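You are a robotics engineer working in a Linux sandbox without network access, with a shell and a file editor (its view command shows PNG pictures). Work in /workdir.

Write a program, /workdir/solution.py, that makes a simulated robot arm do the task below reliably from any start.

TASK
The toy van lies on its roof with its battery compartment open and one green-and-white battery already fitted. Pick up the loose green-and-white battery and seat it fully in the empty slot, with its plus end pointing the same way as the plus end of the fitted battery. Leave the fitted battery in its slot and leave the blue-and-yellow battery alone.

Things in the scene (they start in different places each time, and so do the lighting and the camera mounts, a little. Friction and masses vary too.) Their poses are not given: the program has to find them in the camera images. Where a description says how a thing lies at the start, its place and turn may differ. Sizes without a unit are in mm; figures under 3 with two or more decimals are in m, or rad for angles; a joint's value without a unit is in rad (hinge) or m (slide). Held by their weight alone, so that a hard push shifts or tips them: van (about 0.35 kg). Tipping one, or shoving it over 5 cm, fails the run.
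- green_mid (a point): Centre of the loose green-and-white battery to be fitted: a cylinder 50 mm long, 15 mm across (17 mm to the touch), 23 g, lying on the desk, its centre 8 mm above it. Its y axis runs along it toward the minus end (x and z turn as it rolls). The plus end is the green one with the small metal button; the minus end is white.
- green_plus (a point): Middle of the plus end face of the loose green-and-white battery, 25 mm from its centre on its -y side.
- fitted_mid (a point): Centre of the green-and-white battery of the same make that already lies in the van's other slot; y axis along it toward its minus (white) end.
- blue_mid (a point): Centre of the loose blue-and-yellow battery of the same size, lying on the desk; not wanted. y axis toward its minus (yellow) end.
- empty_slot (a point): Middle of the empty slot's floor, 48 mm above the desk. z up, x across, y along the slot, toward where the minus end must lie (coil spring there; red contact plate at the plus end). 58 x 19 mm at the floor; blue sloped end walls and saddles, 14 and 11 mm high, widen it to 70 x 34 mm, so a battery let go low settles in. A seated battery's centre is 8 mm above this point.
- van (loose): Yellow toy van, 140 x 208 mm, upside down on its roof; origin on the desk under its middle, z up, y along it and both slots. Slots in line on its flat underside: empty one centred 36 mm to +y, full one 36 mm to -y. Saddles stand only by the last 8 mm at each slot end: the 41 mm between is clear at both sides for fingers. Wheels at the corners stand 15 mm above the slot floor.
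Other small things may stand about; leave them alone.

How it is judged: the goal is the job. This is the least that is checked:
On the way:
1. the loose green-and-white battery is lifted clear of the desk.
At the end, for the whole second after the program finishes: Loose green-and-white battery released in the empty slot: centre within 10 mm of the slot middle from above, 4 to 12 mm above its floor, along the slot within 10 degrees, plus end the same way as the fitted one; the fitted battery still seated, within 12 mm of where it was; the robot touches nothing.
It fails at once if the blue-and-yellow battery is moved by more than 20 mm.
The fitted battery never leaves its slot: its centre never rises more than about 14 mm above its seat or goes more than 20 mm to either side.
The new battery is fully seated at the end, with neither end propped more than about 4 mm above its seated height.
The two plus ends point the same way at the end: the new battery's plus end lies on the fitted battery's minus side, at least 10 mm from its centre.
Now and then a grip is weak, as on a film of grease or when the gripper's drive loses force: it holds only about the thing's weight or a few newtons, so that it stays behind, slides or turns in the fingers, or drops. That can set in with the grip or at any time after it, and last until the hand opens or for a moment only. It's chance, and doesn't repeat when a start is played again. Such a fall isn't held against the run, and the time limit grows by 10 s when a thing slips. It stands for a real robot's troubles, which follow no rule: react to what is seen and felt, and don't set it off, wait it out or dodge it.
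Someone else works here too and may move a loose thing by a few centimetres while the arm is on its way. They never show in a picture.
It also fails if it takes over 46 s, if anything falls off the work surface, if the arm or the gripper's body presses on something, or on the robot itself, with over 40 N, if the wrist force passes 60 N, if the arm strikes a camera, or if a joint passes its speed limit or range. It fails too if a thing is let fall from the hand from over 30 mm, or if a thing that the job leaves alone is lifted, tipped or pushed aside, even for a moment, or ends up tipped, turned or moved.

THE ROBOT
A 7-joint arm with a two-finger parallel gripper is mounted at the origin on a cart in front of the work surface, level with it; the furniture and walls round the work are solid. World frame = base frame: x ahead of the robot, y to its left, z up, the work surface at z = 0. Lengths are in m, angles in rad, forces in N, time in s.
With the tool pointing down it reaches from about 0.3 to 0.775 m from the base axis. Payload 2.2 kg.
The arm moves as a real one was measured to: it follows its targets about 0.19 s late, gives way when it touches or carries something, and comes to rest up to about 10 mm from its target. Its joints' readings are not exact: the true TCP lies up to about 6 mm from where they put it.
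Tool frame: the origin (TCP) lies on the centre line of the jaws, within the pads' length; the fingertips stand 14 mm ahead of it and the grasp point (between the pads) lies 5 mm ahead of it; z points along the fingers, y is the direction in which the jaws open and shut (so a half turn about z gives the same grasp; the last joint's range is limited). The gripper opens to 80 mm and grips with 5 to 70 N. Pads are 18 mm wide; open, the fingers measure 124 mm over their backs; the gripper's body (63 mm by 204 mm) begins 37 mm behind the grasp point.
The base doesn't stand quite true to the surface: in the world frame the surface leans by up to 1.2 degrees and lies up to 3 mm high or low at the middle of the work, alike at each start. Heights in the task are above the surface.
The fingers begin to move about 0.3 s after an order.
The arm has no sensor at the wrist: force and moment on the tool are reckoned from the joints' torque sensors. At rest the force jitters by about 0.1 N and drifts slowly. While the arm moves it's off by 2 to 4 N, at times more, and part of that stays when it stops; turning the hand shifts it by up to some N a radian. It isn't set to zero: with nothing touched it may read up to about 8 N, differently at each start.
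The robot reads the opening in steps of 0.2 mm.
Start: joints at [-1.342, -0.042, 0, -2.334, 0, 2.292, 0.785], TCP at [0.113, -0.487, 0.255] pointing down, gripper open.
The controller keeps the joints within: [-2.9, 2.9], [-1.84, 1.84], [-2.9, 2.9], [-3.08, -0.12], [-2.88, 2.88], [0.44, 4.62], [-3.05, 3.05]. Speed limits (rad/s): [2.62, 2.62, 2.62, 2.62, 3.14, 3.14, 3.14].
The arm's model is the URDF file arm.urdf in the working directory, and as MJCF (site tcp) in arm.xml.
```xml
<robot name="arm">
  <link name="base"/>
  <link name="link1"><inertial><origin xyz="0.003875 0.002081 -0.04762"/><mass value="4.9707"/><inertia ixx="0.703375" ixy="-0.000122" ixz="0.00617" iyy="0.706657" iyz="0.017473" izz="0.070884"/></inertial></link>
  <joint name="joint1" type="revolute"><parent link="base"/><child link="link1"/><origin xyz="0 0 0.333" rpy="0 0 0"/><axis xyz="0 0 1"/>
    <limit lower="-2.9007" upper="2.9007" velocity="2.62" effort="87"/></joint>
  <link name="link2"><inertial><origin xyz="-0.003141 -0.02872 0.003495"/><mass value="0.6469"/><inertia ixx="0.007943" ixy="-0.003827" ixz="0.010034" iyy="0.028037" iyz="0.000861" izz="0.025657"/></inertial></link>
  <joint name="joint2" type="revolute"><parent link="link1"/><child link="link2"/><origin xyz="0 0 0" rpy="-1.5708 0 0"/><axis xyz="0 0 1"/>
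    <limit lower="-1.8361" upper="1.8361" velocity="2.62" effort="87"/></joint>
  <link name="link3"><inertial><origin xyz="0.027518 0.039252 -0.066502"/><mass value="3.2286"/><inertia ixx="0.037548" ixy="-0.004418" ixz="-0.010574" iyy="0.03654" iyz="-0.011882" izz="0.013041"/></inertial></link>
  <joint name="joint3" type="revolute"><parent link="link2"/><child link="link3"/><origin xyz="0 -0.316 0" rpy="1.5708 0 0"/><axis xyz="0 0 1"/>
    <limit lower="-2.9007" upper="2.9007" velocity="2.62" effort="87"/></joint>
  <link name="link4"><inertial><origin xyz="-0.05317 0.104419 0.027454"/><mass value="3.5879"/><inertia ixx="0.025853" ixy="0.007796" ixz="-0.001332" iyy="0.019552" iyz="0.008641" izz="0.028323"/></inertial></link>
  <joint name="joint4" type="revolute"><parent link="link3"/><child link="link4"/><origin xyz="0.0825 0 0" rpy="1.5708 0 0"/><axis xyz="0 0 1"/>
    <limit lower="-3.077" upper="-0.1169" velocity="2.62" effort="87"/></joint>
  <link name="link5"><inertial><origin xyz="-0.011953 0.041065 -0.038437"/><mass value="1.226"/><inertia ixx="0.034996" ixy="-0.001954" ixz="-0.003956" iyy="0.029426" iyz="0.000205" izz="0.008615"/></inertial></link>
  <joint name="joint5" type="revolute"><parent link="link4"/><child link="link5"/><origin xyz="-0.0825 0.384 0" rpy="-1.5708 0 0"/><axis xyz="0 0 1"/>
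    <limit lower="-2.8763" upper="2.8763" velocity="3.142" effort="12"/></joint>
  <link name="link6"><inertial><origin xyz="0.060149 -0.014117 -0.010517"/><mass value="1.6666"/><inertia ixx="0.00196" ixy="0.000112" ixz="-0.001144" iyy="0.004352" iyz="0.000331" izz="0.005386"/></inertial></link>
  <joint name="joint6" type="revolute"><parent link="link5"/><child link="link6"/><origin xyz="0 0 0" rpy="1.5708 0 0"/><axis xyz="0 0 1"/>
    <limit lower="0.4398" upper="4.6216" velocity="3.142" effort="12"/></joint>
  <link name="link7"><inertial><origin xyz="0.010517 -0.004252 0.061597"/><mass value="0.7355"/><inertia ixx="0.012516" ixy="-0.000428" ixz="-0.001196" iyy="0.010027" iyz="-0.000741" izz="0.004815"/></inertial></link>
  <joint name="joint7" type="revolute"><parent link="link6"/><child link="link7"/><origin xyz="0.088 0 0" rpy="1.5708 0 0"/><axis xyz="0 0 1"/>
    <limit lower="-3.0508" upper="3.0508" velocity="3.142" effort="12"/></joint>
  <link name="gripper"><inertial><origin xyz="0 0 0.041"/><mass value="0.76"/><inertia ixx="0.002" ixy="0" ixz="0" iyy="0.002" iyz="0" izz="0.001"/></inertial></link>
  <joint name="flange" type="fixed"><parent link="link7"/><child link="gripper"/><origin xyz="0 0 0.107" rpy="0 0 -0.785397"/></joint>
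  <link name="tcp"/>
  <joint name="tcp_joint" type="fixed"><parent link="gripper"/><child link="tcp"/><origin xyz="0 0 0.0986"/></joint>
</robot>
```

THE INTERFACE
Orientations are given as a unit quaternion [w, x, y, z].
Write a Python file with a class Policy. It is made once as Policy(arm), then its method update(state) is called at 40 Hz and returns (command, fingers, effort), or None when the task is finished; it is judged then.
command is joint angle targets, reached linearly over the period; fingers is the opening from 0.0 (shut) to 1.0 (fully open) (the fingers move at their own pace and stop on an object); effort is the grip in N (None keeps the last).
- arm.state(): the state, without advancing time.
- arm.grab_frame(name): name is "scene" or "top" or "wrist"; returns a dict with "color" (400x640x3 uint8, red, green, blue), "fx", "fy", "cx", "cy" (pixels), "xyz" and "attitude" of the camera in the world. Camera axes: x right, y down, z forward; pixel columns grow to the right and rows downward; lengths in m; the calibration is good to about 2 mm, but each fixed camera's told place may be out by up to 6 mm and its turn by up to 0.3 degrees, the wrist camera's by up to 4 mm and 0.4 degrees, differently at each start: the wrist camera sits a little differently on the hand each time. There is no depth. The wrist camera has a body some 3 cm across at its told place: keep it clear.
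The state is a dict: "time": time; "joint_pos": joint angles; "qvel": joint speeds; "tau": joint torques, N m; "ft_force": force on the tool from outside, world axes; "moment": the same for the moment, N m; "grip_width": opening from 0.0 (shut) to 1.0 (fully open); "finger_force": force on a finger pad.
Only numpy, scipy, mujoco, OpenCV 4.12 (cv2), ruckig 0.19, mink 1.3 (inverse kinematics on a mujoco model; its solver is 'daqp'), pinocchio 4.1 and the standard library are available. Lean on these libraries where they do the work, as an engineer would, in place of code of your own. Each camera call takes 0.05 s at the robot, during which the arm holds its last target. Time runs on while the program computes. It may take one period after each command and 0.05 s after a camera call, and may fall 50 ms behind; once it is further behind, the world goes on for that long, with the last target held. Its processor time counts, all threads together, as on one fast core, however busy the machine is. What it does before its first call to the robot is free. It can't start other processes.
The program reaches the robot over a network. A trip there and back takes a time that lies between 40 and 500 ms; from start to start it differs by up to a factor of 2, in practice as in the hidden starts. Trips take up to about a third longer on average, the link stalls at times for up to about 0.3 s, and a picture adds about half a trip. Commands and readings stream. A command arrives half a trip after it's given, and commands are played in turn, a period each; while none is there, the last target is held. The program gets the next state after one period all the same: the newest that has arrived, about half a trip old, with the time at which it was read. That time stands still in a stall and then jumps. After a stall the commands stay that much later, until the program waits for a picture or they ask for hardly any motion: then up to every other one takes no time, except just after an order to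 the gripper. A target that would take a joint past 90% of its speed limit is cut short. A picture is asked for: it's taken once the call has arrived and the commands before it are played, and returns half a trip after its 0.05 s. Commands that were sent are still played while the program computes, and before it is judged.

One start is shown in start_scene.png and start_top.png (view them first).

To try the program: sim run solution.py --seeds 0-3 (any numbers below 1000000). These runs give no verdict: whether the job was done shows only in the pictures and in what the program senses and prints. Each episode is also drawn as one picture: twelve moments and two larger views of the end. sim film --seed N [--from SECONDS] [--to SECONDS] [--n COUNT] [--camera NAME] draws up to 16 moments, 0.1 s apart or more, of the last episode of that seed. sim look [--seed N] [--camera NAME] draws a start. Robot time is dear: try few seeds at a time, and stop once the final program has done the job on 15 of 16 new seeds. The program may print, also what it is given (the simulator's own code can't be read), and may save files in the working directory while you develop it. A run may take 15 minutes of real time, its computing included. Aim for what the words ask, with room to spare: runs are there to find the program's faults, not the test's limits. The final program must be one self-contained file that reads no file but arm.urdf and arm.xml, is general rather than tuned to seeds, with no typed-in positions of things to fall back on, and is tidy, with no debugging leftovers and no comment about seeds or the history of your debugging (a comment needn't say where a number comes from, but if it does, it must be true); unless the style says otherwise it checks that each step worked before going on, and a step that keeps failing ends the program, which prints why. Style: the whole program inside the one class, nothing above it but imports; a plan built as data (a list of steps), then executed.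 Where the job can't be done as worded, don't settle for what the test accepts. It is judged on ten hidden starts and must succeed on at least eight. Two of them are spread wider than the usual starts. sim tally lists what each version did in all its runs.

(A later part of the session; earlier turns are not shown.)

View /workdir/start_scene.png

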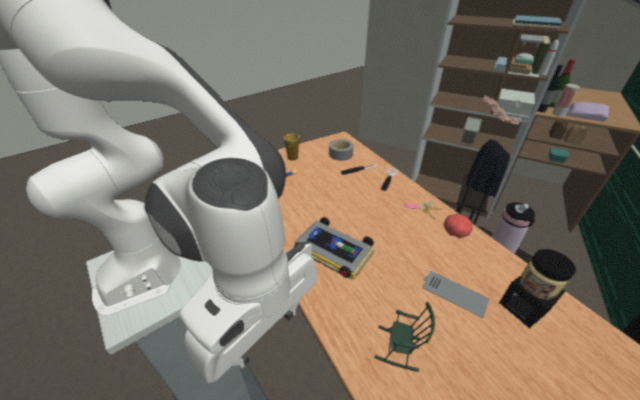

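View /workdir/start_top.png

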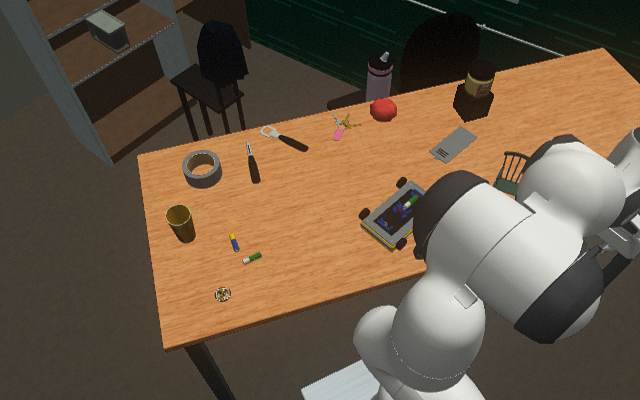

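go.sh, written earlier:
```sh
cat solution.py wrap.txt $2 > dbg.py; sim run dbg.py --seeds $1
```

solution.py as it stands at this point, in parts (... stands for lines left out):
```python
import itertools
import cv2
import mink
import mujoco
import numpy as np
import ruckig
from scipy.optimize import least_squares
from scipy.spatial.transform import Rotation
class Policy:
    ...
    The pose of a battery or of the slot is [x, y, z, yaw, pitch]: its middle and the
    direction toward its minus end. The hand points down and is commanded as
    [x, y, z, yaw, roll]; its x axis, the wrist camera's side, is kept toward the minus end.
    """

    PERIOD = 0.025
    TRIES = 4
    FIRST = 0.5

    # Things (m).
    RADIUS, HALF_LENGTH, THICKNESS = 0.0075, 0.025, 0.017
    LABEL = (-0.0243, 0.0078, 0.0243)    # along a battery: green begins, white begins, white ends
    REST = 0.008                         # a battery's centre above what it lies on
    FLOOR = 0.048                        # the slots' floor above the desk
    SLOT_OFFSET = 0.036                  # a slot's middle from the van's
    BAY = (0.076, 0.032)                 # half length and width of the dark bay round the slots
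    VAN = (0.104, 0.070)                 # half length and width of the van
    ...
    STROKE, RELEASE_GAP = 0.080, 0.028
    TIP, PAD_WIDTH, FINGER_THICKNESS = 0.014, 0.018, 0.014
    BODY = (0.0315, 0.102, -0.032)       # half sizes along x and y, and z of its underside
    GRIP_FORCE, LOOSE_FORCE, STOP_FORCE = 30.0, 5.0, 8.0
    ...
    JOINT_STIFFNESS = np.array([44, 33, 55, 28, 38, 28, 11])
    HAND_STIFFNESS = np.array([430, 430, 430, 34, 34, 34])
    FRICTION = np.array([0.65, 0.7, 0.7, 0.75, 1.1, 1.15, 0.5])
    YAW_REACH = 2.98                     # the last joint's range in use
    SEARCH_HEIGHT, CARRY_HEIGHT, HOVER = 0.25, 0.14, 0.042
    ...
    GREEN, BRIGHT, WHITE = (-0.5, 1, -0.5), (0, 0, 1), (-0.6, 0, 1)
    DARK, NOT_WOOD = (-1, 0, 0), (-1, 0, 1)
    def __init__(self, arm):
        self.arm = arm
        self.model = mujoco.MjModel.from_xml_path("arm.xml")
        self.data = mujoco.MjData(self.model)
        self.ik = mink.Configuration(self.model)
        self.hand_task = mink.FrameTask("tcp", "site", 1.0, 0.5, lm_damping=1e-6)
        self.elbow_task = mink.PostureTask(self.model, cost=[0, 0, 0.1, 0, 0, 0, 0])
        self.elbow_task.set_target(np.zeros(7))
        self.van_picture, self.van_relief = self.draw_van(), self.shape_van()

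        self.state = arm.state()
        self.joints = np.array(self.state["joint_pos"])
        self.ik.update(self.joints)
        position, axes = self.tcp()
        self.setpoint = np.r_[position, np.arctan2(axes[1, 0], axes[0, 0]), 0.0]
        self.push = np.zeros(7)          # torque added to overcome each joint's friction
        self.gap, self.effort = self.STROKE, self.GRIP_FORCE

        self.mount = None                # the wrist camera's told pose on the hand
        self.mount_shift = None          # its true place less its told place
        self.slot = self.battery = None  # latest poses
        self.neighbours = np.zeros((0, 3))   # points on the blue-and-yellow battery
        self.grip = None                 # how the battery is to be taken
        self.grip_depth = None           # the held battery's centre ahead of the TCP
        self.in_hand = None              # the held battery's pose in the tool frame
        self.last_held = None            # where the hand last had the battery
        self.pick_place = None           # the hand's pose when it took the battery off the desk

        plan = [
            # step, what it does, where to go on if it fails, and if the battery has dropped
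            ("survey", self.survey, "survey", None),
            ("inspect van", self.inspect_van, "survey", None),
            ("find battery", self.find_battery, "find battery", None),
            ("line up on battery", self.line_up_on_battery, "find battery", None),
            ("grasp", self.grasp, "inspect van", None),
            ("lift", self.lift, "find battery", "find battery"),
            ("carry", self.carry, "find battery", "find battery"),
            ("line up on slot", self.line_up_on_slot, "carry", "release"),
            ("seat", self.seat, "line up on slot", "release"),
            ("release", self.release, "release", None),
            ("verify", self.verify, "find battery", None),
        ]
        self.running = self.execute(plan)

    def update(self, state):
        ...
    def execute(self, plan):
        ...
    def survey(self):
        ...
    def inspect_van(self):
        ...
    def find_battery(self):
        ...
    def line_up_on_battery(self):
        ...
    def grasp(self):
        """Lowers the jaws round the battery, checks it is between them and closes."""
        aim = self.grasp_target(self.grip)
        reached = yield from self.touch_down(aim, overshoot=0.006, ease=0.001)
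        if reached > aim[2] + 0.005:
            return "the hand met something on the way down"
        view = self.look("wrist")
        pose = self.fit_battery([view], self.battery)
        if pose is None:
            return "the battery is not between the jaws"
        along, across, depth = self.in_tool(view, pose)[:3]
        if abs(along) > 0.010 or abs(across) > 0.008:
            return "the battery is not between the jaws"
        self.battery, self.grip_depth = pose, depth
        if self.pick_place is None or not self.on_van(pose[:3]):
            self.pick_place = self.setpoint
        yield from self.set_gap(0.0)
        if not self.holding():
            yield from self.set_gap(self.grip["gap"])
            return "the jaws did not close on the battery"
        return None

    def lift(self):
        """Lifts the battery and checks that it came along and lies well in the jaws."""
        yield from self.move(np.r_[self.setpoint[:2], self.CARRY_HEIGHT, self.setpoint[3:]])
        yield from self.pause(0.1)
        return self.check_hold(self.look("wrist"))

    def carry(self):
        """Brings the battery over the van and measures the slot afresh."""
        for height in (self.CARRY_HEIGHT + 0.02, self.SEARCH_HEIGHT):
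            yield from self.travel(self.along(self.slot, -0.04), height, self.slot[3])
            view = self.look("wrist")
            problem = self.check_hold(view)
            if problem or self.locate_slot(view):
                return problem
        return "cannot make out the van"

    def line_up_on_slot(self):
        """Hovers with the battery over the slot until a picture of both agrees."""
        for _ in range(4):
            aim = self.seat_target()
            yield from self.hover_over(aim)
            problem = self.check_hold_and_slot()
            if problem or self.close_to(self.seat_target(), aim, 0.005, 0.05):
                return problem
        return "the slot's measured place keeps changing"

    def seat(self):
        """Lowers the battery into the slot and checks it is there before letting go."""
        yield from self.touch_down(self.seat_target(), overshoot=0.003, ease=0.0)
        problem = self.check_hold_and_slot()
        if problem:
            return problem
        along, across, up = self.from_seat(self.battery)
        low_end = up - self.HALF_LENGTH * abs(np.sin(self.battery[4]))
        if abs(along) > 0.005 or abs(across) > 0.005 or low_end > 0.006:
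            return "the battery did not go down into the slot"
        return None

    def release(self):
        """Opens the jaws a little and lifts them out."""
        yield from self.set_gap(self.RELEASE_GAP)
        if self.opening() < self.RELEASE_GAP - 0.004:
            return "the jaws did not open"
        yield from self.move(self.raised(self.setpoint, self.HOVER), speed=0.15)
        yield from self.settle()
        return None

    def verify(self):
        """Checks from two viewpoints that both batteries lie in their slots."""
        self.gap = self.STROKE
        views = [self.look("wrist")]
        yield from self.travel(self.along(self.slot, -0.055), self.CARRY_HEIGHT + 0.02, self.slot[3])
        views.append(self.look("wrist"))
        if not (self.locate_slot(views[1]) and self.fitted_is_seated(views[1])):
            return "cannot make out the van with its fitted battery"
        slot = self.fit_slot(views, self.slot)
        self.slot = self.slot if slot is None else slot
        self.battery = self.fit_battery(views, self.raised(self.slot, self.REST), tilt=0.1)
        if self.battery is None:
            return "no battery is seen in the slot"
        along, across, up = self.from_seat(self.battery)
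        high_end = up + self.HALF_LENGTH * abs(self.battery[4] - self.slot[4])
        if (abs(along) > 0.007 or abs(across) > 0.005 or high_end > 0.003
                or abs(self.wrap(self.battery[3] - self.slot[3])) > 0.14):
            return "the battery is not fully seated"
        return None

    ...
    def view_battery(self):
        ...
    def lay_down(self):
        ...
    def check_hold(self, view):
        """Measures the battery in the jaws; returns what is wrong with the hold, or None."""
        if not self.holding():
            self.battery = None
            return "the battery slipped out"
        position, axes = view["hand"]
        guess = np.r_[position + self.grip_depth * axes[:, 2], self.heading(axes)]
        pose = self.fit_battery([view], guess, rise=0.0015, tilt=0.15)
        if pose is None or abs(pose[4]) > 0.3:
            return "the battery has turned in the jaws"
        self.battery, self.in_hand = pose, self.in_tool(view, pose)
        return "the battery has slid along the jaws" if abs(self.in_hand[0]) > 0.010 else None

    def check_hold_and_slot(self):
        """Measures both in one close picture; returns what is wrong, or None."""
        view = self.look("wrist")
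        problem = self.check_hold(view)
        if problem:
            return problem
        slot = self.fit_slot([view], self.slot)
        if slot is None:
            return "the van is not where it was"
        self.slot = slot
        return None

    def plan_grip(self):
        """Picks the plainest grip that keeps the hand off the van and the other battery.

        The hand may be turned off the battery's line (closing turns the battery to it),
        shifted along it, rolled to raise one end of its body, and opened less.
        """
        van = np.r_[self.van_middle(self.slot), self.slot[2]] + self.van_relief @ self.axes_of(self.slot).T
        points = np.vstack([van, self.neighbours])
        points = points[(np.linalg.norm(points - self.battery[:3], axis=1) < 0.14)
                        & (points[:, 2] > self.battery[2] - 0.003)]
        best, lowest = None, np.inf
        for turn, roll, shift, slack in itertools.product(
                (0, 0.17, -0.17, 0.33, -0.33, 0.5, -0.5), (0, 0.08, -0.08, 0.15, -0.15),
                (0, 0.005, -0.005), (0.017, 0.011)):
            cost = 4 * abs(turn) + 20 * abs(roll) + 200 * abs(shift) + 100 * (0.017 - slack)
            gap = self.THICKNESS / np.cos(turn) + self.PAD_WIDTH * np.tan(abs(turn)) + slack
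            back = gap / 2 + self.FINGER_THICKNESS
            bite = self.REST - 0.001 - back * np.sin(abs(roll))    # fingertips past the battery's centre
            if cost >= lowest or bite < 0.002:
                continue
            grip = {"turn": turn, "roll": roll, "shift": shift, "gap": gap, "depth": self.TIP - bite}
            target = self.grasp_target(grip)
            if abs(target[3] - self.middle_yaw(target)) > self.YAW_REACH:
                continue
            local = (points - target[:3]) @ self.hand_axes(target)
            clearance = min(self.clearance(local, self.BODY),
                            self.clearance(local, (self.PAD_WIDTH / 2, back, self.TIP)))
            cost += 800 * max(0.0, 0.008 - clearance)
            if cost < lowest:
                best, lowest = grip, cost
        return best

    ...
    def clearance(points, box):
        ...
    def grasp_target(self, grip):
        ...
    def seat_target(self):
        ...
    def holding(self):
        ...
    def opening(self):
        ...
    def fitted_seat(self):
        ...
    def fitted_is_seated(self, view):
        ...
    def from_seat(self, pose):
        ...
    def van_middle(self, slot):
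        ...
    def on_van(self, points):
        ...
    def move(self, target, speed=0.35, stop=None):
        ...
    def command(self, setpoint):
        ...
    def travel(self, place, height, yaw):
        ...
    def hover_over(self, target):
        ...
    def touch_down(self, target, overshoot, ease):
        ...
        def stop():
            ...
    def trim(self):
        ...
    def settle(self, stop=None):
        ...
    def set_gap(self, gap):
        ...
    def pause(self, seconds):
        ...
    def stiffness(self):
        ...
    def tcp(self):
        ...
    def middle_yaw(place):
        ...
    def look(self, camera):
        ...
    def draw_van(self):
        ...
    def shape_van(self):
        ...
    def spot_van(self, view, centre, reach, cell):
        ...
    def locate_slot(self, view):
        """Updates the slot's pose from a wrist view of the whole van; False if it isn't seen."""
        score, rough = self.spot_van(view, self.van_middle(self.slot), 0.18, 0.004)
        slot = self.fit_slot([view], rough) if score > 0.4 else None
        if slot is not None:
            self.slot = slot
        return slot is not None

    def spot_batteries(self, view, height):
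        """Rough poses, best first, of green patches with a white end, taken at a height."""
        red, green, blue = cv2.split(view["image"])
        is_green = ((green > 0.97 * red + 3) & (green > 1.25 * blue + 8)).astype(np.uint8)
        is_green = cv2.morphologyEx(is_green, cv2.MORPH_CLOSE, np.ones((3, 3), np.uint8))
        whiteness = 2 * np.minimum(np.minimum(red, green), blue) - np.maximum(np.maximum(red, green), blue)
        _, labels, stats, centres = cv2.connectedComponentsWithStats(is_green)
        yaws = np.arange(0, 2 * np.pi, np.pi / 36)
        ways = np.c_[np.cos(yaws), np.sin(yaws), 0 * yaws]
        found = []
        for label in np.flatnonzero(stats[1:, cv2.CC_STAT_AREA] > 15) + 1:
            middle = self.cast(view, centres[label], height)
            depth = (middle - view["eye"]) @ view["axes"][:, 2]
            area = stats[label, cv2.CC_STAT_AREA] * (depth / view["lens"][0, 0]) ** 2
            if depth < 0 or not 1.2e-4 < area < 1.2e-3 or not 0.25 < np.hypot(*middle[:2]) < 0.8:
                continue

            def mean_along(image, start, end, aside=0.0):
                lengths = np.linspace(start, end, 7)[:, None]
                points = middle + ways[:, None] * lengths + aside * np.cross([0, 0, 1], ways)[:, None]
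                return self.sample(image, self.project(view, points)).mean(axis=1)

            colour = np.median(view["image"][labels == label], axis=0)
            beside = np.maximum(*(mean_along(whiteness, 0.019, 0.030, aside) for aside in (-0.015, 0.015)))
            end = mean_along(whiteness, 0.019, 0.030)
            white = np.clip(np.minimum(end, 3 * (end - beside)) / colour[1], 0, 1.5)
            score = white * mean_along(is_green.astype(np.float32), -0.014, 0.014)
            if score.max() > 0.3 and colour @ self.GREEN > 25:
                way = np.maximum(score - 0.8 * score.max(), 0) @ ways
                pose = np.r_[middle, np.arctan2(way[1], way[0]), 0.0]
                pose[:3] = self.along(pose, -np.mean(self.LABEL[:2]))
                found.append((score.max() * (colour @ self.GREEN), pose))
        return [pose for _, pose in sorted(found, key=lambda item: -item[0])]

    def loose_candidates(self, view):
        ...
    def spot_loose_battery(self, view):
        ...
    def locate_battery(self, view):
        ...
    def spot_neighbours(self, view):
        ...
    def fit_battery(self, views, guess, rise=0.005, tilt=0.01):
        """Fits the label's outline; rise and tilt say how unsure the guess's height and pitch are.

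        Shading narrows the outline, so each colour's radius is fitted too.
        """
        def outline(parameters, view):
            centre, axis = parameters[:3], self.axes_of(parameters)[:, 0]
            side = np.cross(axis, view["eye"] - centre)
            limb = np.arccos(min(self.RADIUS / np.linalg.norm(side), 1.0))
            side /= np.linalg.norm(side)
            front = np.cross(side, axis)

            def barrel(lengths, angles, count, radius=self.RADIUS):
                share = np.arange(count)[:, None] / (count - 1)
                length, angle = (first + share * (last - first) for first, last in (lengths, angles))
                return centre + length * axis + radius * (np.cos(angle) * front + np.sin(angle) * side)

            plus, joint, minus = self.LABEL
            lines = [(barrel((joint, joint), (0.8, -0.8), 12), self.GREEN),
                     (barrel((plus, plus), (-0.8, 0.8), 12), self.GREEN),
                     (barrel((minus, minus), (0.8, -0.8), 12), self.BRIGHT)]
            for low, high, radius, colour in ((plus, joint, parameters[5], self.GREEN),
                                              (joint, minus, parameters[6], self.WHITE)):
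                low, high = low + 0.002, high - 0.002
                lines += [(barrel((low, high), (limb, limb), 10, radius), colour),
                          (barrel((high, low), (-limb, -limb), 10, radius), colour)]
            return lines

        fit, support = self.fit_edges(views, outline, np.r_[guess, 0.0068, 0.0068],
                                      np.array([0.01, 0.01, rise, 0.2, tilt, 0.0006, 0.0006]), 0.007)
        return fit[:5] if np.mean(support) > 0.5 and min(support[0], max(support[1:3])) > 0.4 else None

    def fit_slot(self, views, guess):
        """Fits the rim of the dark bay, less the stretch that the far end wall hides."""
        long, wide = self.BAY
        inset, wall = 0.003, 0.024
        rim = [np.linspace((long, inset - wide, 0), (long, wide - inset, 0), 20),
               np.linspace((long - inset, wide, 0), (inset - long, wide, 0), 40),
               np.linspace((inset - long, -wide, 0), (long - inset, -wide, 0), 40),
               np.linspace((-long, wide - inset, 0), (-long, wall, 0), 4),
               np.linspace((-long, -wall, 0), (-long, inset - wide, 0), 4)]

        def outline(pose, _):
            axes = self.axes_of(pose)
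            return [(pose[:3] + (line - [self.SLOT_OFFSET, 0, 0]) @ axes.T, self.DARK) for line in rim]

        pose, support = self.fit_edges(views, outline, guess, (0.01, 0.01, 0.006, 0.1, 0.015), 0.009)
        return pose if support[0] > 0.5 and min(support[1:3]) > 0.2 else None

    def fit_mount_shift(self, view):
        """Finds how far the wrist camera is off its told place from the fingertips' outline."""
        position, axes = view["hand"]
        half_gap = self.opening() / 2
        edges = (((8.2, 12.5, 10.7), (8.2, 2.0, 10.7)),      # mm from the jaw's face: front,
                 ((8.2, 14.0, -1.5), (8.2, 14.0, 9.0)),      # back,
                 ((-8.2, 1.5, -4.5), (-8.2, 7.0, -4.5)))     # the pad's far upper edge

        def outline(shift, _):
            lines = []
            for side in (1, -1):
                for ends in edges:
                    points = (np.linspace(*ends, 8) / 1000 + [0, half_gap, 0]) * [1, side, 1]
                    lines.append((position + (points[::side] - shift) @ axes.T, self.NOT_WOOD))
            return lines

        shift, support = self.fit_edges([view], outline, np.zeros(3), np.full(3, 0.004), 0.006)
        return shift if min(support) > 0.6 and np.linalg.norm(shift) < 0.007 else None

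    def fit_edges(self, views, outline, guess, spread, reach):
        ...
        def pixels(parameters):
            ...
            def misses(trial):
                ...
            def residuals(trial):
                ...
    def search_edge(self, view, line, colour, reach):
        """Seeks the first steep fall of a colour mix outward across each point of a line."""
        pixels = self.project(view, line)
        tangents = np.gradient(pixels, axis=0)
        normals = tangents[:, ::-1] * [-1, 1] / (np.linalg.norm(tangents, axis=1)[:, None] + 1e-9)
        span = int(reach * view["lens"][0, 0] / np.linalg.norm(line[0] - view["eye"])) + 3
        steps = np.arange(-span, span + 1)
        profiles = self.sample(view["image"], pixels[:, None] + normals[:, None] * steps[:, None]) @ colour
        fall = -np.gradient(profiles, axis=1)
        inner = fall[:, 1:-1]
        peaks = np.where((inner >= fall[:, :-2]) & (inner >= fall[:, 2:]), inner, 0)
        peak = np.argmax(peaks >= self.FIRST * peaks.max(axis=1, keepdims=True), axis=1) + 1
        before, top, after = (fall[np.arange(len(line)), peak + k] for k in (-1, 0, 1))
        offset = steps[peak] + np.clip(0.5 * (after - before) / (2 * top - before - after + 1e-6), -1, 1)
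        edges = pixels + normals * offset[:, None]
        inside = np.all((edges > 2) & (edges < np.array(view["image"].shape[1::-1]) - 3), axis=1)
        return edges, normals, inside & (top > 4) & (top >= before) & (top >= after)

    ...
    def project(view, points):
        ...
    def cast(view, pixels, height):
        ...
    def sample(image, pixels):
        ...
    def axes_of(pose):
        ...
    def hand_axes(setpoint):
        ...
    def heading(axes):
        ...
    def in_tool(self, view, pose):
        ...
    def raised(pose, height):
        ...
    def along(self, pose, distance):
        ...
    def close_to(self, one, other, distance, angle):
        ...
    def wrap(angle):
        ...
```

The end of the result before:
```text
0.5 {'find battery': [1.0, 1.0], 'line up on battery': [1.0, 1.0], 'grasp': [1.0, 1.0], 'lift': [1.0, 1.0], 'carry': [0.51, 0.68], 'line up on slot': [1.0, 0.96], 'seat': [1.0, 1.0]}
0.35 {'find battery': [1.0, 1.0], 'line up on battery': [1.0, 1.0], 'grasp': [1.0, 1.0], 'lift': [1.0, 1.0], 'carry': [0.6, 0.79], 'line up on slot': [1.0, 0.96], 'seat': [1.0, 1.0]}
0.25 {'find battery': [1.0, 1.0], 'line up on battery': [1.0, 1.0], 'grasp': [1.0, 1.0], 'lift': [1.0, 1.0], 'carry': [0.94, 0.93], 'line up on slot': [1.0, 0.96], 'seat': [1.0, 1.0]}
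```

```bash
cd /workdir; python3 - <<'E'
s=open('solution.py').read()
def rep(a,b):
    global s
    assert a in s,a; s=s.replace(a,b)
i=s.index("        fit, support = self.fit_edges(views, outline, np.r_[guess, 0.0068"); j=s.index("    def fit_slot(")
s=s[:i]+'''        spread = np.array([0.01, 0.01, rise, 0.2, tilt, 0.0006, 0.0006])
        best, most = None, 0.55
        for reach in (0.003, 0.008):
            fit, support = self.fit_edges(views, outline, np.r_[guess, 0.0068, 0.0068], spread, reach)
            if support.mean() > most and min(support[0], max(support[1:3])) > 0.4:
                best, most = fit[:5], support.mean()
            if most > 0.85:
                break
        return best

'''+s[j:]
rep("    FIRST = 0.5\n","    FIRST = 0.3\n")
open('solution.py','w').write(s)
E
OMP_NUM_THREADS=1 python3 t8.py
```

```text
0.5 {'find battery': [1.0, 1.0], 'line up on battery': [1.0, 1.0], 'grasp': [1.0, 1.0], 'lift': [1.0, 0.99], 'carry': [0.78, 0.78], 'line up on slot': [1.0, 0.98], 'seat': [1.0, 1.0]}
0.35 {'find battery': [1.0, 1.0], 'line up on battery': [1.0, 1.0], 'grasp': [1.0, 1.0], 'lift': [1.0, 1.0], 'carry': [0.86, 0.88], 'line up on slot': [1.0, 0.98], 'seat': [1.0, 1.0]}
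0.25 {'find battery': [1.0, 1.0], 'line up on battery': [1.0, 1.0], 'grasp': [1.0, 1.0], 'lift': [1.0, 1.0], 'carry': [0.94, 0.93], 'line up on slot': [1.0, 0.98], 'seat': [1.0, 1.0]}
```

```bash
cd /workdir; python3 - <<'E'
s=open('solution.py').read()
def rep(a,b):
    global s
    assert a in s,a; s=s.replace(a,b)
def between(a,b,new):
    global s
    i=s.index(a); j=s.index(b,i); s=s[:i]+new+s[j:]
rep("    FIRST = 0.3\n",""); rep("self.FIRST *","0.25 *")
rep("np.linalg.norm(shift) < 0.007","np.linalg.norm(shift) < 0.009")
rep("reached > aim[2] + 0.005","reached > aim[2] + 0.0065")
rep('''("line up on slot", self.line_up_on_slot, "carry", "release")''','''("line up on slot", self.line_up_on_slot, "find battery", "release")''')
rep('''("carry", self.carry, "find battery", "find battery")''','''("carry", self.carry, "carry", "find battery")''')
rep('''("lift", self.lift, "find battery", "find battery")''','''("lift", self.lift, "find battery", None)''')
between("    def carry(","    def release(",'''    def carry(self):
        """Brings the battery over the van and measures the slot afresh."""
        for height in (self.CARRY_HEIGHT + 0.02, self.SEARCH_HEIGHT):
            yield from self.travel(self.along(self.slot, -0.04), height, self.slot[3])
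            if not self.holding():
                self.battery = None
                return "the battery slipped out"
            if self.locate_slot(self.look("wrist")):
                return None
        return "cannot make out the van"

    def line_up_on_slot(self):
        """Hovers with the battery over the slot until a picture of both agrees."""
        for _ in range(4):
            aim = self.seat_target()
            yield from self.hover_over(aim)
            view = self.look("wrist")
            problem = self.check_hold(view)
            if problem is None and not self.track_slot([view]):
                problem = yield from self.carry()
            elif problem is None and self.close_to(self.seat_target(), aim, 0.005, 0.07):
                return None
            if problem:
                return problem
        return "the slot's measured place keeps changing"

    def seat(self):
        """Lowers the battery into the slot and checks it is there before letting go."""
        yield from self.touch_down(self.seat_target(), overshoot=0.003, ease=0.0)
        view = self.look("wrist")
        problem = self.check_hold(view)
        if problem:
            return problem
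        if not self.track_slot([view]):
            return "the van is not where it was"
        along, across, up = self.from_seat(self.battery)
        low_end = up - self.HALF_LENGTH * abs(np.sin(self.battery[4]))
        if abs(along) > 0.005 or abs(across) > 0.005 or low_end > 0.006:
            return "the battery did not go down into the slot"
        return None

''')
between("    def check_hold_and_slot(","    def plan_grip(","")
rep('''        slot = self.fit_slot(views, self.slot)
        self.slot = self.slot if slot is None else slot
''','''        self.track_slot(views)
''')
between('''        slot = self.fit_slot([view], rough) if''',"    def spot_batteries(",'''        return score > 0.4 and self.track_slot([view], rough)

    def track_slot(self, views, guess=None):
        """Updates the slot's pose from a close guess, by default the last; False if none fits."""
        slot = self.fit_slot(views, self.slot if guess is None else guess)
        if slot is not None:
            self.slot = slot
        return slot is not None

''')
rep('''        along, across, depth = self.in_tool(view, pose)[:3]
''','''        along, across, depth, _, pitch = self.in_tool(view, pose)
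''')
rep('''        self.battery, self.grip_depth = pose, depth
''','''        self.battery, self.grip_depth = pose, depth
        self.in_hand = np.array([along, 0.0, depth, 0.0, pitch])
''')
rep('''        guess = np.r_[position + self.grip_depth * axes[:, 2], self.heading(axes)]
''','''        guess = np.r_[position + axes @ [self.in_hand[0], 0, self.grip_depth],
                      self.heading(axes) + self.in_hand[3:]]
''')
rep("(0, 0.17, -0.17, 0.33, -0.33, 0.5, -0.5)","(0, 0.08, -0.08, 0.17, -0.17, 0.33, -0.33, 0.5, -0.5)")
rep('''            clearance = min(self.clearance(local, self.BODY),
                            self.clearance(local, (self.PAD_WIDTH / 2, back, self.TIP)))
''','''            fingertips, fingers = (self.PAD_WIDTH / 2, back, self.TIP), (0.011, back + 0.008, -0.008)
            clearance = min(self.clearance(local, box) for box in (self.BODY, fingers, fingertips))
''')
open('solution.py','w').write(s)
E
sh go.sh 150,300-306 | grep -v "survey:\|release:"
```

```text
seed 150: ran (27.29 s, 0.6 s of it while the program computed)
  peaks (forces smoothed over 0.04 s; joint_speed as a share of its limit): {'wrist_N': 8.33, 'joint_speed': 0.49}
  printed:
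    tag e821
    3.4 inspect van: err [2.9 1.3 1.7] Fz -4.9 w 79.9 slot [ 464.2 -219.9   52.8   80.1    0.2] bat [ 642.1   64.     8.  -130.3    0. ]   
    6.2 find battery: err [0.7 1.6 1.7] Fz -5.4 w 79.9 slot  bat [ 648.5   69.3    5.6 -129.1    0.1]   
    8.8 line up on battery: err [ 0.3 -0.3 -0.1] Fz -5.7 w 37.3 slot  bat [ 647.7   70.9    6.6 -129.1    0.2]   
         touch dz 2.8
    12.8 grasp: err [-1.  -0.2  1. ] Fz -4.9 w 17.0 slot  bat [ 647.2   70.9    7.8 -129.     0.4]   [-0.1 -0.6 -3. ]
         grip {'turn': -0.17, 'roll': 0.0, 'shift': 0.0, 'gap': 0.037, 'depth': 0.007} depth 10.6
    13.8 lift: err [  9.2   0.9 -19.3] Fz -2.8 w 16.1 slot  bat [ 655.1   72.3  137.7 -137.9    0.4] [0.1 0.9 9.7 0.9 0.6]  
    16.5 carry: err [ 4.3 -2.3  0.8] Fz -5.7 w 16.1 slot [ 463.9 -219.6   54.    80.1   -0. ] bat [ 655.1   72.3  137.7 -137.9    0.4] [0.1 0.9 9.7 0.9 0.6]  
    19.1 line up on slot: err [ 1.5  1.  -0.4] Fz -7.3 w 16.1 slot [ 465.1 -219.    54.2   80.1   -0.3] bat [ 465.2 -218.2  104.1   80.5    0.7] [0.4 0.7 9.3 1.1 0.7]  
         touch dz -1.2
    21.8 seat: err [0.8 0.3 0.7] Fz -5.5 w 16.1 slot [ 464.7 -218.7   54.4   80.2   -0.5] bat [ 465.8 -219.    62.1   80.    -0.9] [ 0.1  0.7  9.1  0.9 -0.9] [-0.1 -1.1 -0.3] 
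    25.4 verify: err [ 2.9 -5.3  4.4] Fz -4.6 w 78.2 slot [ 464.4 -219.4   53.1   79.7   -0.6] bat [ 465.6 -219.4   61.1   79.2   -1.3]  [ 0.1 -1.2  0. ] 
    Battery seated after 25.4 s.
seed 300: ran (25.09 s, 0.57 s of it while the program computed)
  peaks (forces smoothed over 0.04 s; joint_speed as a share of its limit): {'wrist_N': 9.71, 'joint_speed': 0.59}; upsets: ['green was moved 15 mm at 4.7 s']
  printed:
    tag e3b3
    3.3 inspect van: err [3.1 0.7 0.8] Fz 2.1 w 79.9 slot [553.3 -99.5  51.3  74.2   0.3] bat [529.5 141.6   8.   17.3   0. ]   
    5.5 find battery: err [-0.5  2.5 -0.5] Fz -0.3 w 79.9 slot  bat [516.7 134.7   9.   21.6   0. ]   
    7.2 line up on battery: err [ 1.  -0.5 -1.5] Fz -0.9 w 33.9 slot  bat [515.3 134.6   9.6  21.5   0.1]   
         touch dz 1.2
    11.1 grasp: err [ 0.7 -0.8  0.7] Fz -0.6 w 15.9 slot  bat [515.3 135.   10.5  21.7   0.2]   [ 0.7 -1.6 -0.2]
         grip {'turn': 0.0, 'roll': 0.0, 'shift': 0.0, 'gap': 0.034, 'depth': 0.007} depth 9.0
    12.1 lift: err [ 11.4   1.9 -20.9] Fz 1.1 w 15.9 slot  bat [524.7 134.8 138.   22.4  -0.5] [-0.6  1.   8.9  1.1 -0.9]  
    14.4 carry: err [ 1.3 -2.3  2.3] Fz -0.2 w 15.9 slot [552.3 -98.8  52.   74.2   0.2] bat [524.7 134.8 138.   22.4  -0.5] [-0.6  1.   8.9  1.1 -0.9]  
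    16.6 line up on slot: err [ 1.2 -1.7  0.3] Fz -0.2 w 15.9 slot [552.5 -98.2  52.3  74.3  -0.5] bat [553.8 -99.5 103.6  75.    1.2] [0.8 0.8 8.2 2.  1.3]  
         touch dz -0.6
    19.2 seat: err [ 0.3 -0.3  0.5] Fz 0.3 w 15.9 slot [551.9 -97.8  52.4  74.2  -0.7] bat [ 552.5 -100.5   59.6   73.5   -1.7] [-1.3  1.1  9.4  1.1 -1.7] [-2.5 -1.3 -0.8] 
    23.1 verify: err [ 5.2 -3.8  5.1] Fz -0.2 w 79.9 slot [552.3 -98.7  51.5  74.1  -0.9] bat [ 552.8 -100.4   58.9   72.6   -0.6]  [-1.6 -1.  -0.5] 
    Battery seated after 23.1 s.
seed 301: ran (24.41 s, 0.62 s of it while the program computed)
  peaks (forces smoothed over 0.04 s; joint_speed as a share of its limit): {'wrist_N': 7.75, 'joint_speed': 0.49}; upsets: ['green was moved 23 mm at 4.8 s']
  printed:
    tag d40b
    3.5 inspect van: err [2.  1.8 1.5] Fz 3.2 w 79.9 slot [ 571.9 -199.    51.1  120.6    0.2] bat [605.4  22.2   8.   98.    0. ]   
    5.6 find battery: err [ 0.2  3.7 -0.8] Fz 2.5 w 79.9 slot  bat [630.   37.8   8.2 103.9   0.1]   
    7.3 line up on battery: err [ 0.6  2.4 -0.9] Fz 1.3 w 33.9 slot  bat [630.3  37.5   9.  103.7  -0. ]   
         touch dz 0.8
    10.9 grasp: err [0.1 2.1 1.3] Fz 2.5 w 15.9 slot  bat [630.   37.9   9.4 103.8   0. ]   [ 1.   0.7 -1.7]
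         grip {'turn': 0.0, 'roll': 0.0, 'shift': 0.0, 'gap': 0.034, 'depth': 0.007} depth 9.7
    11.9 lift: err [ 10.5   2.7 -15.1] Fz 2.6 w 15.9 slot  bat [640.5  38.3 138.8 104.6  -0.7] [-2.   0.9  9.8  0.9 -0.6]  
    14.2 carry: err [-0.1 -1.5  2.6] Fz 3.0 w 15.9 slot [ 571.7 -198.    52.   120.6   -0. ] bat [640.5  38.3 138.8 104.6  -0.7] [-2.   0.9  9.8  0.9 -0.6]  
    16.0 line up on slot: err [ 0.8 -1.6  0.9] Fz 3.1 w 15.9 slot [ 572.4 -196.8   52.6  120.7   -0.4] bat [ 571.8 -198.7  104.2  121.1    0.9] [-0.7  0.8  9.1  1.5  1.1]  
         touch dz -0.6
    18.5 seat: err [-0.4  0.2  0.5] Fz 2.9 w 15.9 slot [ 572.1 -196.3   52.6  120.8   -0.1] bat [ 572.7 -197.4   60.5  120.    -0.4] [-1.8  1.   9.7  0.7 -0.5] [-1.2  0.1 -0.1] 
    22.5 verify: err [ 0.1 -0.9  3.4] Fz 1.5 w 79.9 slot [ 571.8 -197.8   51.3  120.4   -0.5] bat [ 573.2 -197.8   60.   118.7   -0.3]  [-0.8 -1.2  0.7] 
    Battery seated after 22.5 s.
seed 302: ran (26.41 s, 0.52 s of it while the program computed)
  peaks (forces smoothed over 0.04 s; joint_speed as a share of its limit): {'wrist_N': 10.87, 'joint_speed': 0.44}; upsets: ['green was moved 35 mm at 5.1 s']
  printed:
    tag 0ff2
    3.6 inspect van: err [2.9 1.  1.4] Fz 2.0 w 79.9 slot [ 513.9 -155.3   51.9   95.1    0.2] bat [470.5 183.3   8.  141.2   0. ]   
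    6.1 find battery: err [-0.   1.2 -0. ] Fz 2.5 w 79.9 slot  bat [436.1 197.1   9.3 144.2  -0. ]   
    8.7 line up on battery: err [ 1.6 -1.  -1. ] Fz 1.1 w 33.9 slot  bat [437.8 198.6   9.2 142.3  -0.1]   
         touch dz 2.3
    12.4 grasp: err [ 1.5 -1.5  0.8] Fz 0.0 w 15.9 slot  bat [435.8 198.5  11.1 144.3   0.1]   [ 3.2 -0.  -0.9]
         grip {'turn': 0.0, 'roll': 0.0, 'shift': 0.0, 'gap': 0.034, 'depth': 0.007} depth 9.2
    13.4 lift: err [ 11.8   3.2 -20.1] Fz 2.5 w 15.9 slot  bat [444.7 204.2 136.4 143.9   0.8] [4.5 0.4 8.2 1.4 0.9]  
    16.0 carry: err [ 1.9 -0.8  1.6] Fz 2.0 w 15.9 slot [ 513.2 -154.3   52.8   95.1   -0. ] bat [444.7 204.2 136.4 143.9   0.8] [4.5 0.4 8.2 1.4 0.9]  
    18.3 line up on slot: err [ 1.6  0.8 -1.1] Fz 1.1 w 15.9 slot [ 513.6 -153.3   53.2   95.1   -0.2] bat [ 514.8 -153.5  102.    95.3    0.8] [4.5 0.6 8.2 1.5 0.8]  
         touch dz 0.2
    20.9 seat: err [0.4 0.3 0.2] Fz 0.0 w 15.9 slot [ 513.1 -152.9   53.4   95.1   -0.6] bat [ 514.  -153.2   61.7   94.9    0.6] [4.3 0.5 8.4 1.3 0.6] [-0.4 -0.8  0.3] 
    24.5 verify: err [ 3.3 -4.9  4.7] Fz 0.9 w 78.5 slot [ 513.3 -154.1   51.5   95.    -0.8] bat [ 514.3 -154.6   60.    94.6   -1.4]  [-0.7 -0.9  0.5] 
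    Battery seated after 24.5 s.
seed 303: ran (24.27 s, 0.41 s of it while the program computed)
  peaks (forces smoothed over 0.04 s; joint_speed as a share of its limit): {'wrist_N': 11.13, 'joint_speed': 0.47}
  printed:
    tag 9ff6
    3.1 inspect van: err [2.9 1.6 1.3] Fz 2.0 w 79.9 slot [ 579.3 -255.1   50.9   75.7    0.3] bat [468.4  97.9   8.   64.8   0. ]   
    5.6 find battery: err [ 1.5  3.4 -3.2] Fz 2.6 w 79.9 slot  bat [466.6  99.1   9.7  66.7   0.1]   
    7.2 line up on battery: err [ 0.8  1.7 -1.7] Fz 2.0 w 33.9 slot  bat [466.1  98.6  10.6  66.9   0.2]   
         touch dz 1.0
    10.7 grasp: err [0.6 1.9 0.6] Fz -0.1 w 15.9 slot  bat [465.8  99.5  11.9  67.2   0.5]   [-2.  -1.8 -1.1]
         grip {'turn': 0.0, 'roll': 0.0, 'shift': 0.0, 'gap': 0.034, 'depth': 0.007} depth 8.3
    11.7 lift: err [ 11.8   4.1 -18.3] Fz 2.0 w 15.9 slot  bat [476.1 101.6 138.6  68.1   0.8] [-0.5  0.6  7.4  1.3  0.5]  
    14.1 carry: err [ 0.5 -1.9  1.5] Fz 2.2 w 15.9 slot [ 578.6 -254.4   52.4   75.7    0.1] bat [476.1 101.6 138.6  68.1   0.8] [-0.5  0.6  7.4  1.3  0.5]  
    16.5 line up on slot: err [ 1.9  0.6 -0.2] Fz 1.0 w 15.9 slot [ 579.2 -254.    52.9   75.7   -0.5] bat [ 580.5 -253.3  102.3   76.1    0.6] [-0.3  0.6  7.3  1.6  0.5]  
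         touch dz 0.9
    18.9 seat: err [0.1 1.3 0.4] Fz 3.1 w 15.9 slot [ 578.8 -253.7   53.1   75.7   -0.6] bat [ 579.3 -252.5   62.5   75.7    1. ] [-0.2  0.6  7.3  1.5  0.9] [ 1.2 -0.1  1.3] 
    22.5 verify: err [ 2.6 -4.3  5.2] Fz 3.7 w 79.9 slot [ 578.9 -254.2   52.1   75.4   -0.4] bat [ 579.  -254.8   60.2   74.    -1.2]  [-0.5 -0.3  0.1] 
    Battery seated after 22.5 s.
seed 304: ran (25.02 s, 0.55 s of it while the program computed)
  peaks (forces smoothed over 0.04 s; joint_speed as a share of its limit): {'wrist_N': 10.92, 'joint_speed': 0.68}
  printed:
    tag 5281
    3.6 inspect van: err [2.7 1.3 1.5] Fz 1.6 w 79.9 slot [ 481.1 -184.7   52.6   99.9    0.3] bat [493.1  49.8   8.   -8.5   0. ]   
    6.3 find battery: err [-1.6  2.9 -1.2] Fz 2.9 w 79.9 slot  bat [495.1  43.2  11.   -7.3   0.1]   
    8.1 line up on battery: err [ 0.8 -0.5 -1.7] Fz 1.3 w 33.9 slot  bat [493.1  42.6  10.6  -7.3   0.1]   
         touch dz 1.1
    11.8 grasp: err [ 0.4 -0.1  0.5] Fz 1.0 w 15.9 slot  bat [493.3  42.8  11.7  -7.2   0.2]   [-2.8  2.3 -2.9]
         grip {'turn': 0.0, 'roll': 0.0, 'shift': 0.0, 'gap': 0.034, 'depth': 0.007} depth 8.5
    12.8 lift: err [ 11.7   0.7 -19.7] Fz 1.2 w 15.9 slot  bat [503.2  42.6 136.8  -7.2   0.4] [0.  0.6 8.  0.3 0.2]  
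    15.3 carry: err [ 1.  -2.2  2. ] Fz 0.9 w 15.9 slot [ 480.  -183.9   53.7   99.9    0. ] bat [503.2  42.6 136.8  -7.2   0.4] [0.  0.6 8.  0.3 0.2]  
    17.1 line up on slot: err [ 0.9 -1.1 -0.2] Fz 1.1 w 15.9 slot [ 480.6 -182.8   54.2  100.    -0.4] bat [ 481.  -185.3  104.   100.4    0.4] [0.2 0.6 8.  0.9 0.5]  
         touch dz -0.3
    19.5 seat: err [ 0.3 -0.   0.4] Fz 0.5 w 15.9 slot [ 480.1 -182.5   54.3  100.    -0.5] bat [ 480.9 -183.1   62.2   99.9    0. ] [-0.1  0.6  8.2  0.6  0.1] [-0.8 -0.6 -0.1] 
    23.1 verify: err [ 3.  -3.9  4.4] Fz 1.0 w 79.9 slot [ 480.1 -183.5   52.7   99.7   -0.6] bat [ 481.2 -184.4   61.    99.    -1. ]  [-1.2 -0.9  0.2] 
    Battery seated after 23.1 s.
seed 305: ran (27.61 s, 0.57 s of it while the program computed)
  peaks (forces smoothed over 0.04 s; joint_speed as a share of its limit): {'wrist_N': 10.53, 'joint_speed': 0.67}; upsets: ['green was moved 32 mm at 4.9 s']
  printed:
    tag 032c
    3.4 inspect van: err [1.9 1.9 2. ] Fz 6.1 w 79.9 slot [ 629.7 -238.6   50.5   94.8    0.1] bat [ 556.2   34.5    8.  -108.3    0. ]   
    6.8 find battery: err [-1.   3.1 -0.1] Fz 6.0 w 79.9 slot  bat [ 544.7   57.1    8.4 -108.7    0.1]   
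    9.4 line up on battery: err [ 0.1  0.  -0.9] Fz 6.1 w 33.9 slot  bat [ 543.8   58.4    8.8 -108.8    0.1]   
         touch dz 2.0
    13.4 grasp: err [-0.5  0.   0.4] Fz 5.2 w 15.9 slot  bat [ 543.2   58.     9.9 -108.6    0.3]   [-1.2 -1.1 -2.8]
         grip {'turn': 0.0, 'roll': 0.0, 'shift': 0.0, 'gap': 0.034, 'depth': 0.007} depth 9.3
    14.4 lift: err [ 10.3   1.1 -13.6] Fz 6.7 w 15.9 slot  bat [ 551.5   58.2  137.5 -107.5    0.9] [1.4 0.6 8.3 1.2 0.9]  
    17.8 carry: err [-0.  -1.7  2.3] Fz 5.8 w 15.9 slot [ 629.  -237.5   51.3   94.8   -0.2] bat [ 551.5   58.2  137.5 -107.5    0.9] [1.4 0.6 8.3 1.2 0.9]  
    19.7 line up on slot: err [ 0.3 -2.1  0.6] Fz 4.0 w 15.9 slot [ 629.8 -236.5   51.9   94.9   -0.6] bat [ 629.2 -239.1  101.6   95.1   -0.5] [ 2.3  0.5  9.3  1.6 -0.4]  
         touch dz 0.7
    22.1 seat: err [-0.7  0.4  0.5] Fz 7.2 w 15.9 slot [ 629.5 -236.    52.1   94.9   -0.8] bat [ 629.  -236.5   61.1   94.4   -0.9] [ 2.   0.4  9.6  1.  -0.9] [-0.5  0.6  0.9] 
    25.7 verify: err [ 1.1 -5.1  4. ] Fz 7.3 w 78.5 slot [ 629.2 -237.2   50.3   94.6   -1. ] bat [ 629.3 -238.7   58.7   93.5   -1.4]  [-1.6 -0.   0.4] 
    Battery seated after 25.7 s.
seed 306: ran (25.6 s, 0.47 s of it while the program computed)
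  peaks (forces smoothed over 0.04 s; joint_speed as a share of its limit): {'wrist_N': 12.27, 'joint_speed': 0.67}; upsets: ['green was moved 31 mm at 5.2 s']
  printed:
    tag baa5
    3.7 inspect van: err [2.1 2.6 1.8] Fz 5.6 w 79.9 slot [ 560.1 -320.7   51.5  116.     0.3] bat [476.9  26.5   8.   30.3   0. ]   
    6.3 find battery: err [ 2.   3.7 -3.1] Fz 4.6 w 79.9 slot  bat [448.3  10.7  10.3  33.7   0.1]   
    8.0 line up on battery: err [ 1.1  1.3 -1.8] Fz 5.3 w 33.9 slot  bat [447.3  11.4  11.5  33.8   0.1]   
         touch dz 0.9
    11.7 grasp: err [1.1 0.7 0.8] Fz 6.1 w 15.9 slot  bat [447.6  12.4  13.1  34.1   0.4]   [ 1.4 -0.9 -1.8]
         grip {'turn': 0.0, 'roll': 0.0, 'shift': 0.0, 'gap': 0.034, 'depth': 0.007} depth 8.1
    12.6 lift: err [ 12.6   0.8 -24.5] Fz 5.9 w 15.9 slot  bat [458.3  11.4 136.6  34.7  -0. ] [-0.2  0.6  7.5  1.1 -0.2]  
    15.1 carry: err [-0.4 -1.4  1.2] Fz 4.0 w 15.9 slot [ 559.  -320.1   53.   116.     0.1] bat [458.3  11.4 136.6  34.7  -0. ] [-0.2  0.6  7.5  1.1 -0.2]  
    17.1 line up on slot: err [ 2.  -1.1  1.7] Fz 5.0 w 15.9 slot [ 559.5 -319.3   53.7  116.    -0.2] bat [ 560.3 -320.   105.6  116.6    1.4] [1.1 0.5 6.9 1.8 1.7]  
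         touch dz 1.1
    19.7 seat: err [-0.7  1.2  0.2] Fz 4.0 w 15.9 slot [ 559.  -318.9   54.1  116.1   -0.4] bat [ 559.8 -319.7   62.7  115.3   -1. ] [-0.7  0.8  8.   1.  -1. ] [-1.1 -0.4  0.7] 
    23.7 verify: err [-0.9 -0.3  2.7] Fz 5.6 w 79.9 slot [ 559.2 -319.8   52.7  115.7   -0.1] bat [ 560.2 -320.7   61.5  114.    -0.1]  [-1.2 -0.5  0.8] 
    Battery seated after 23.7 s.
seed 150 drawn, picture: /workdir/pics/film_20_150.png
seed 300 drawn, picture: /workdir/pics/film_20_300.png
seed 301 drawn, picture: /workdir/pics/film_20_301.png
seed 302 drawn, picture: /workdir/pics/film_20_302.png
seed 303 drawn, picture: /workdir/pics/film_20_303.png
seed 304 drawn, picture: /workdir/pics/film_20_304.png
seed 305 drawn, picture: /workdir/pics/film_20_305.png
seed 306 drawn, picture: /workdir/pics/film_20_306.png
8 run
```

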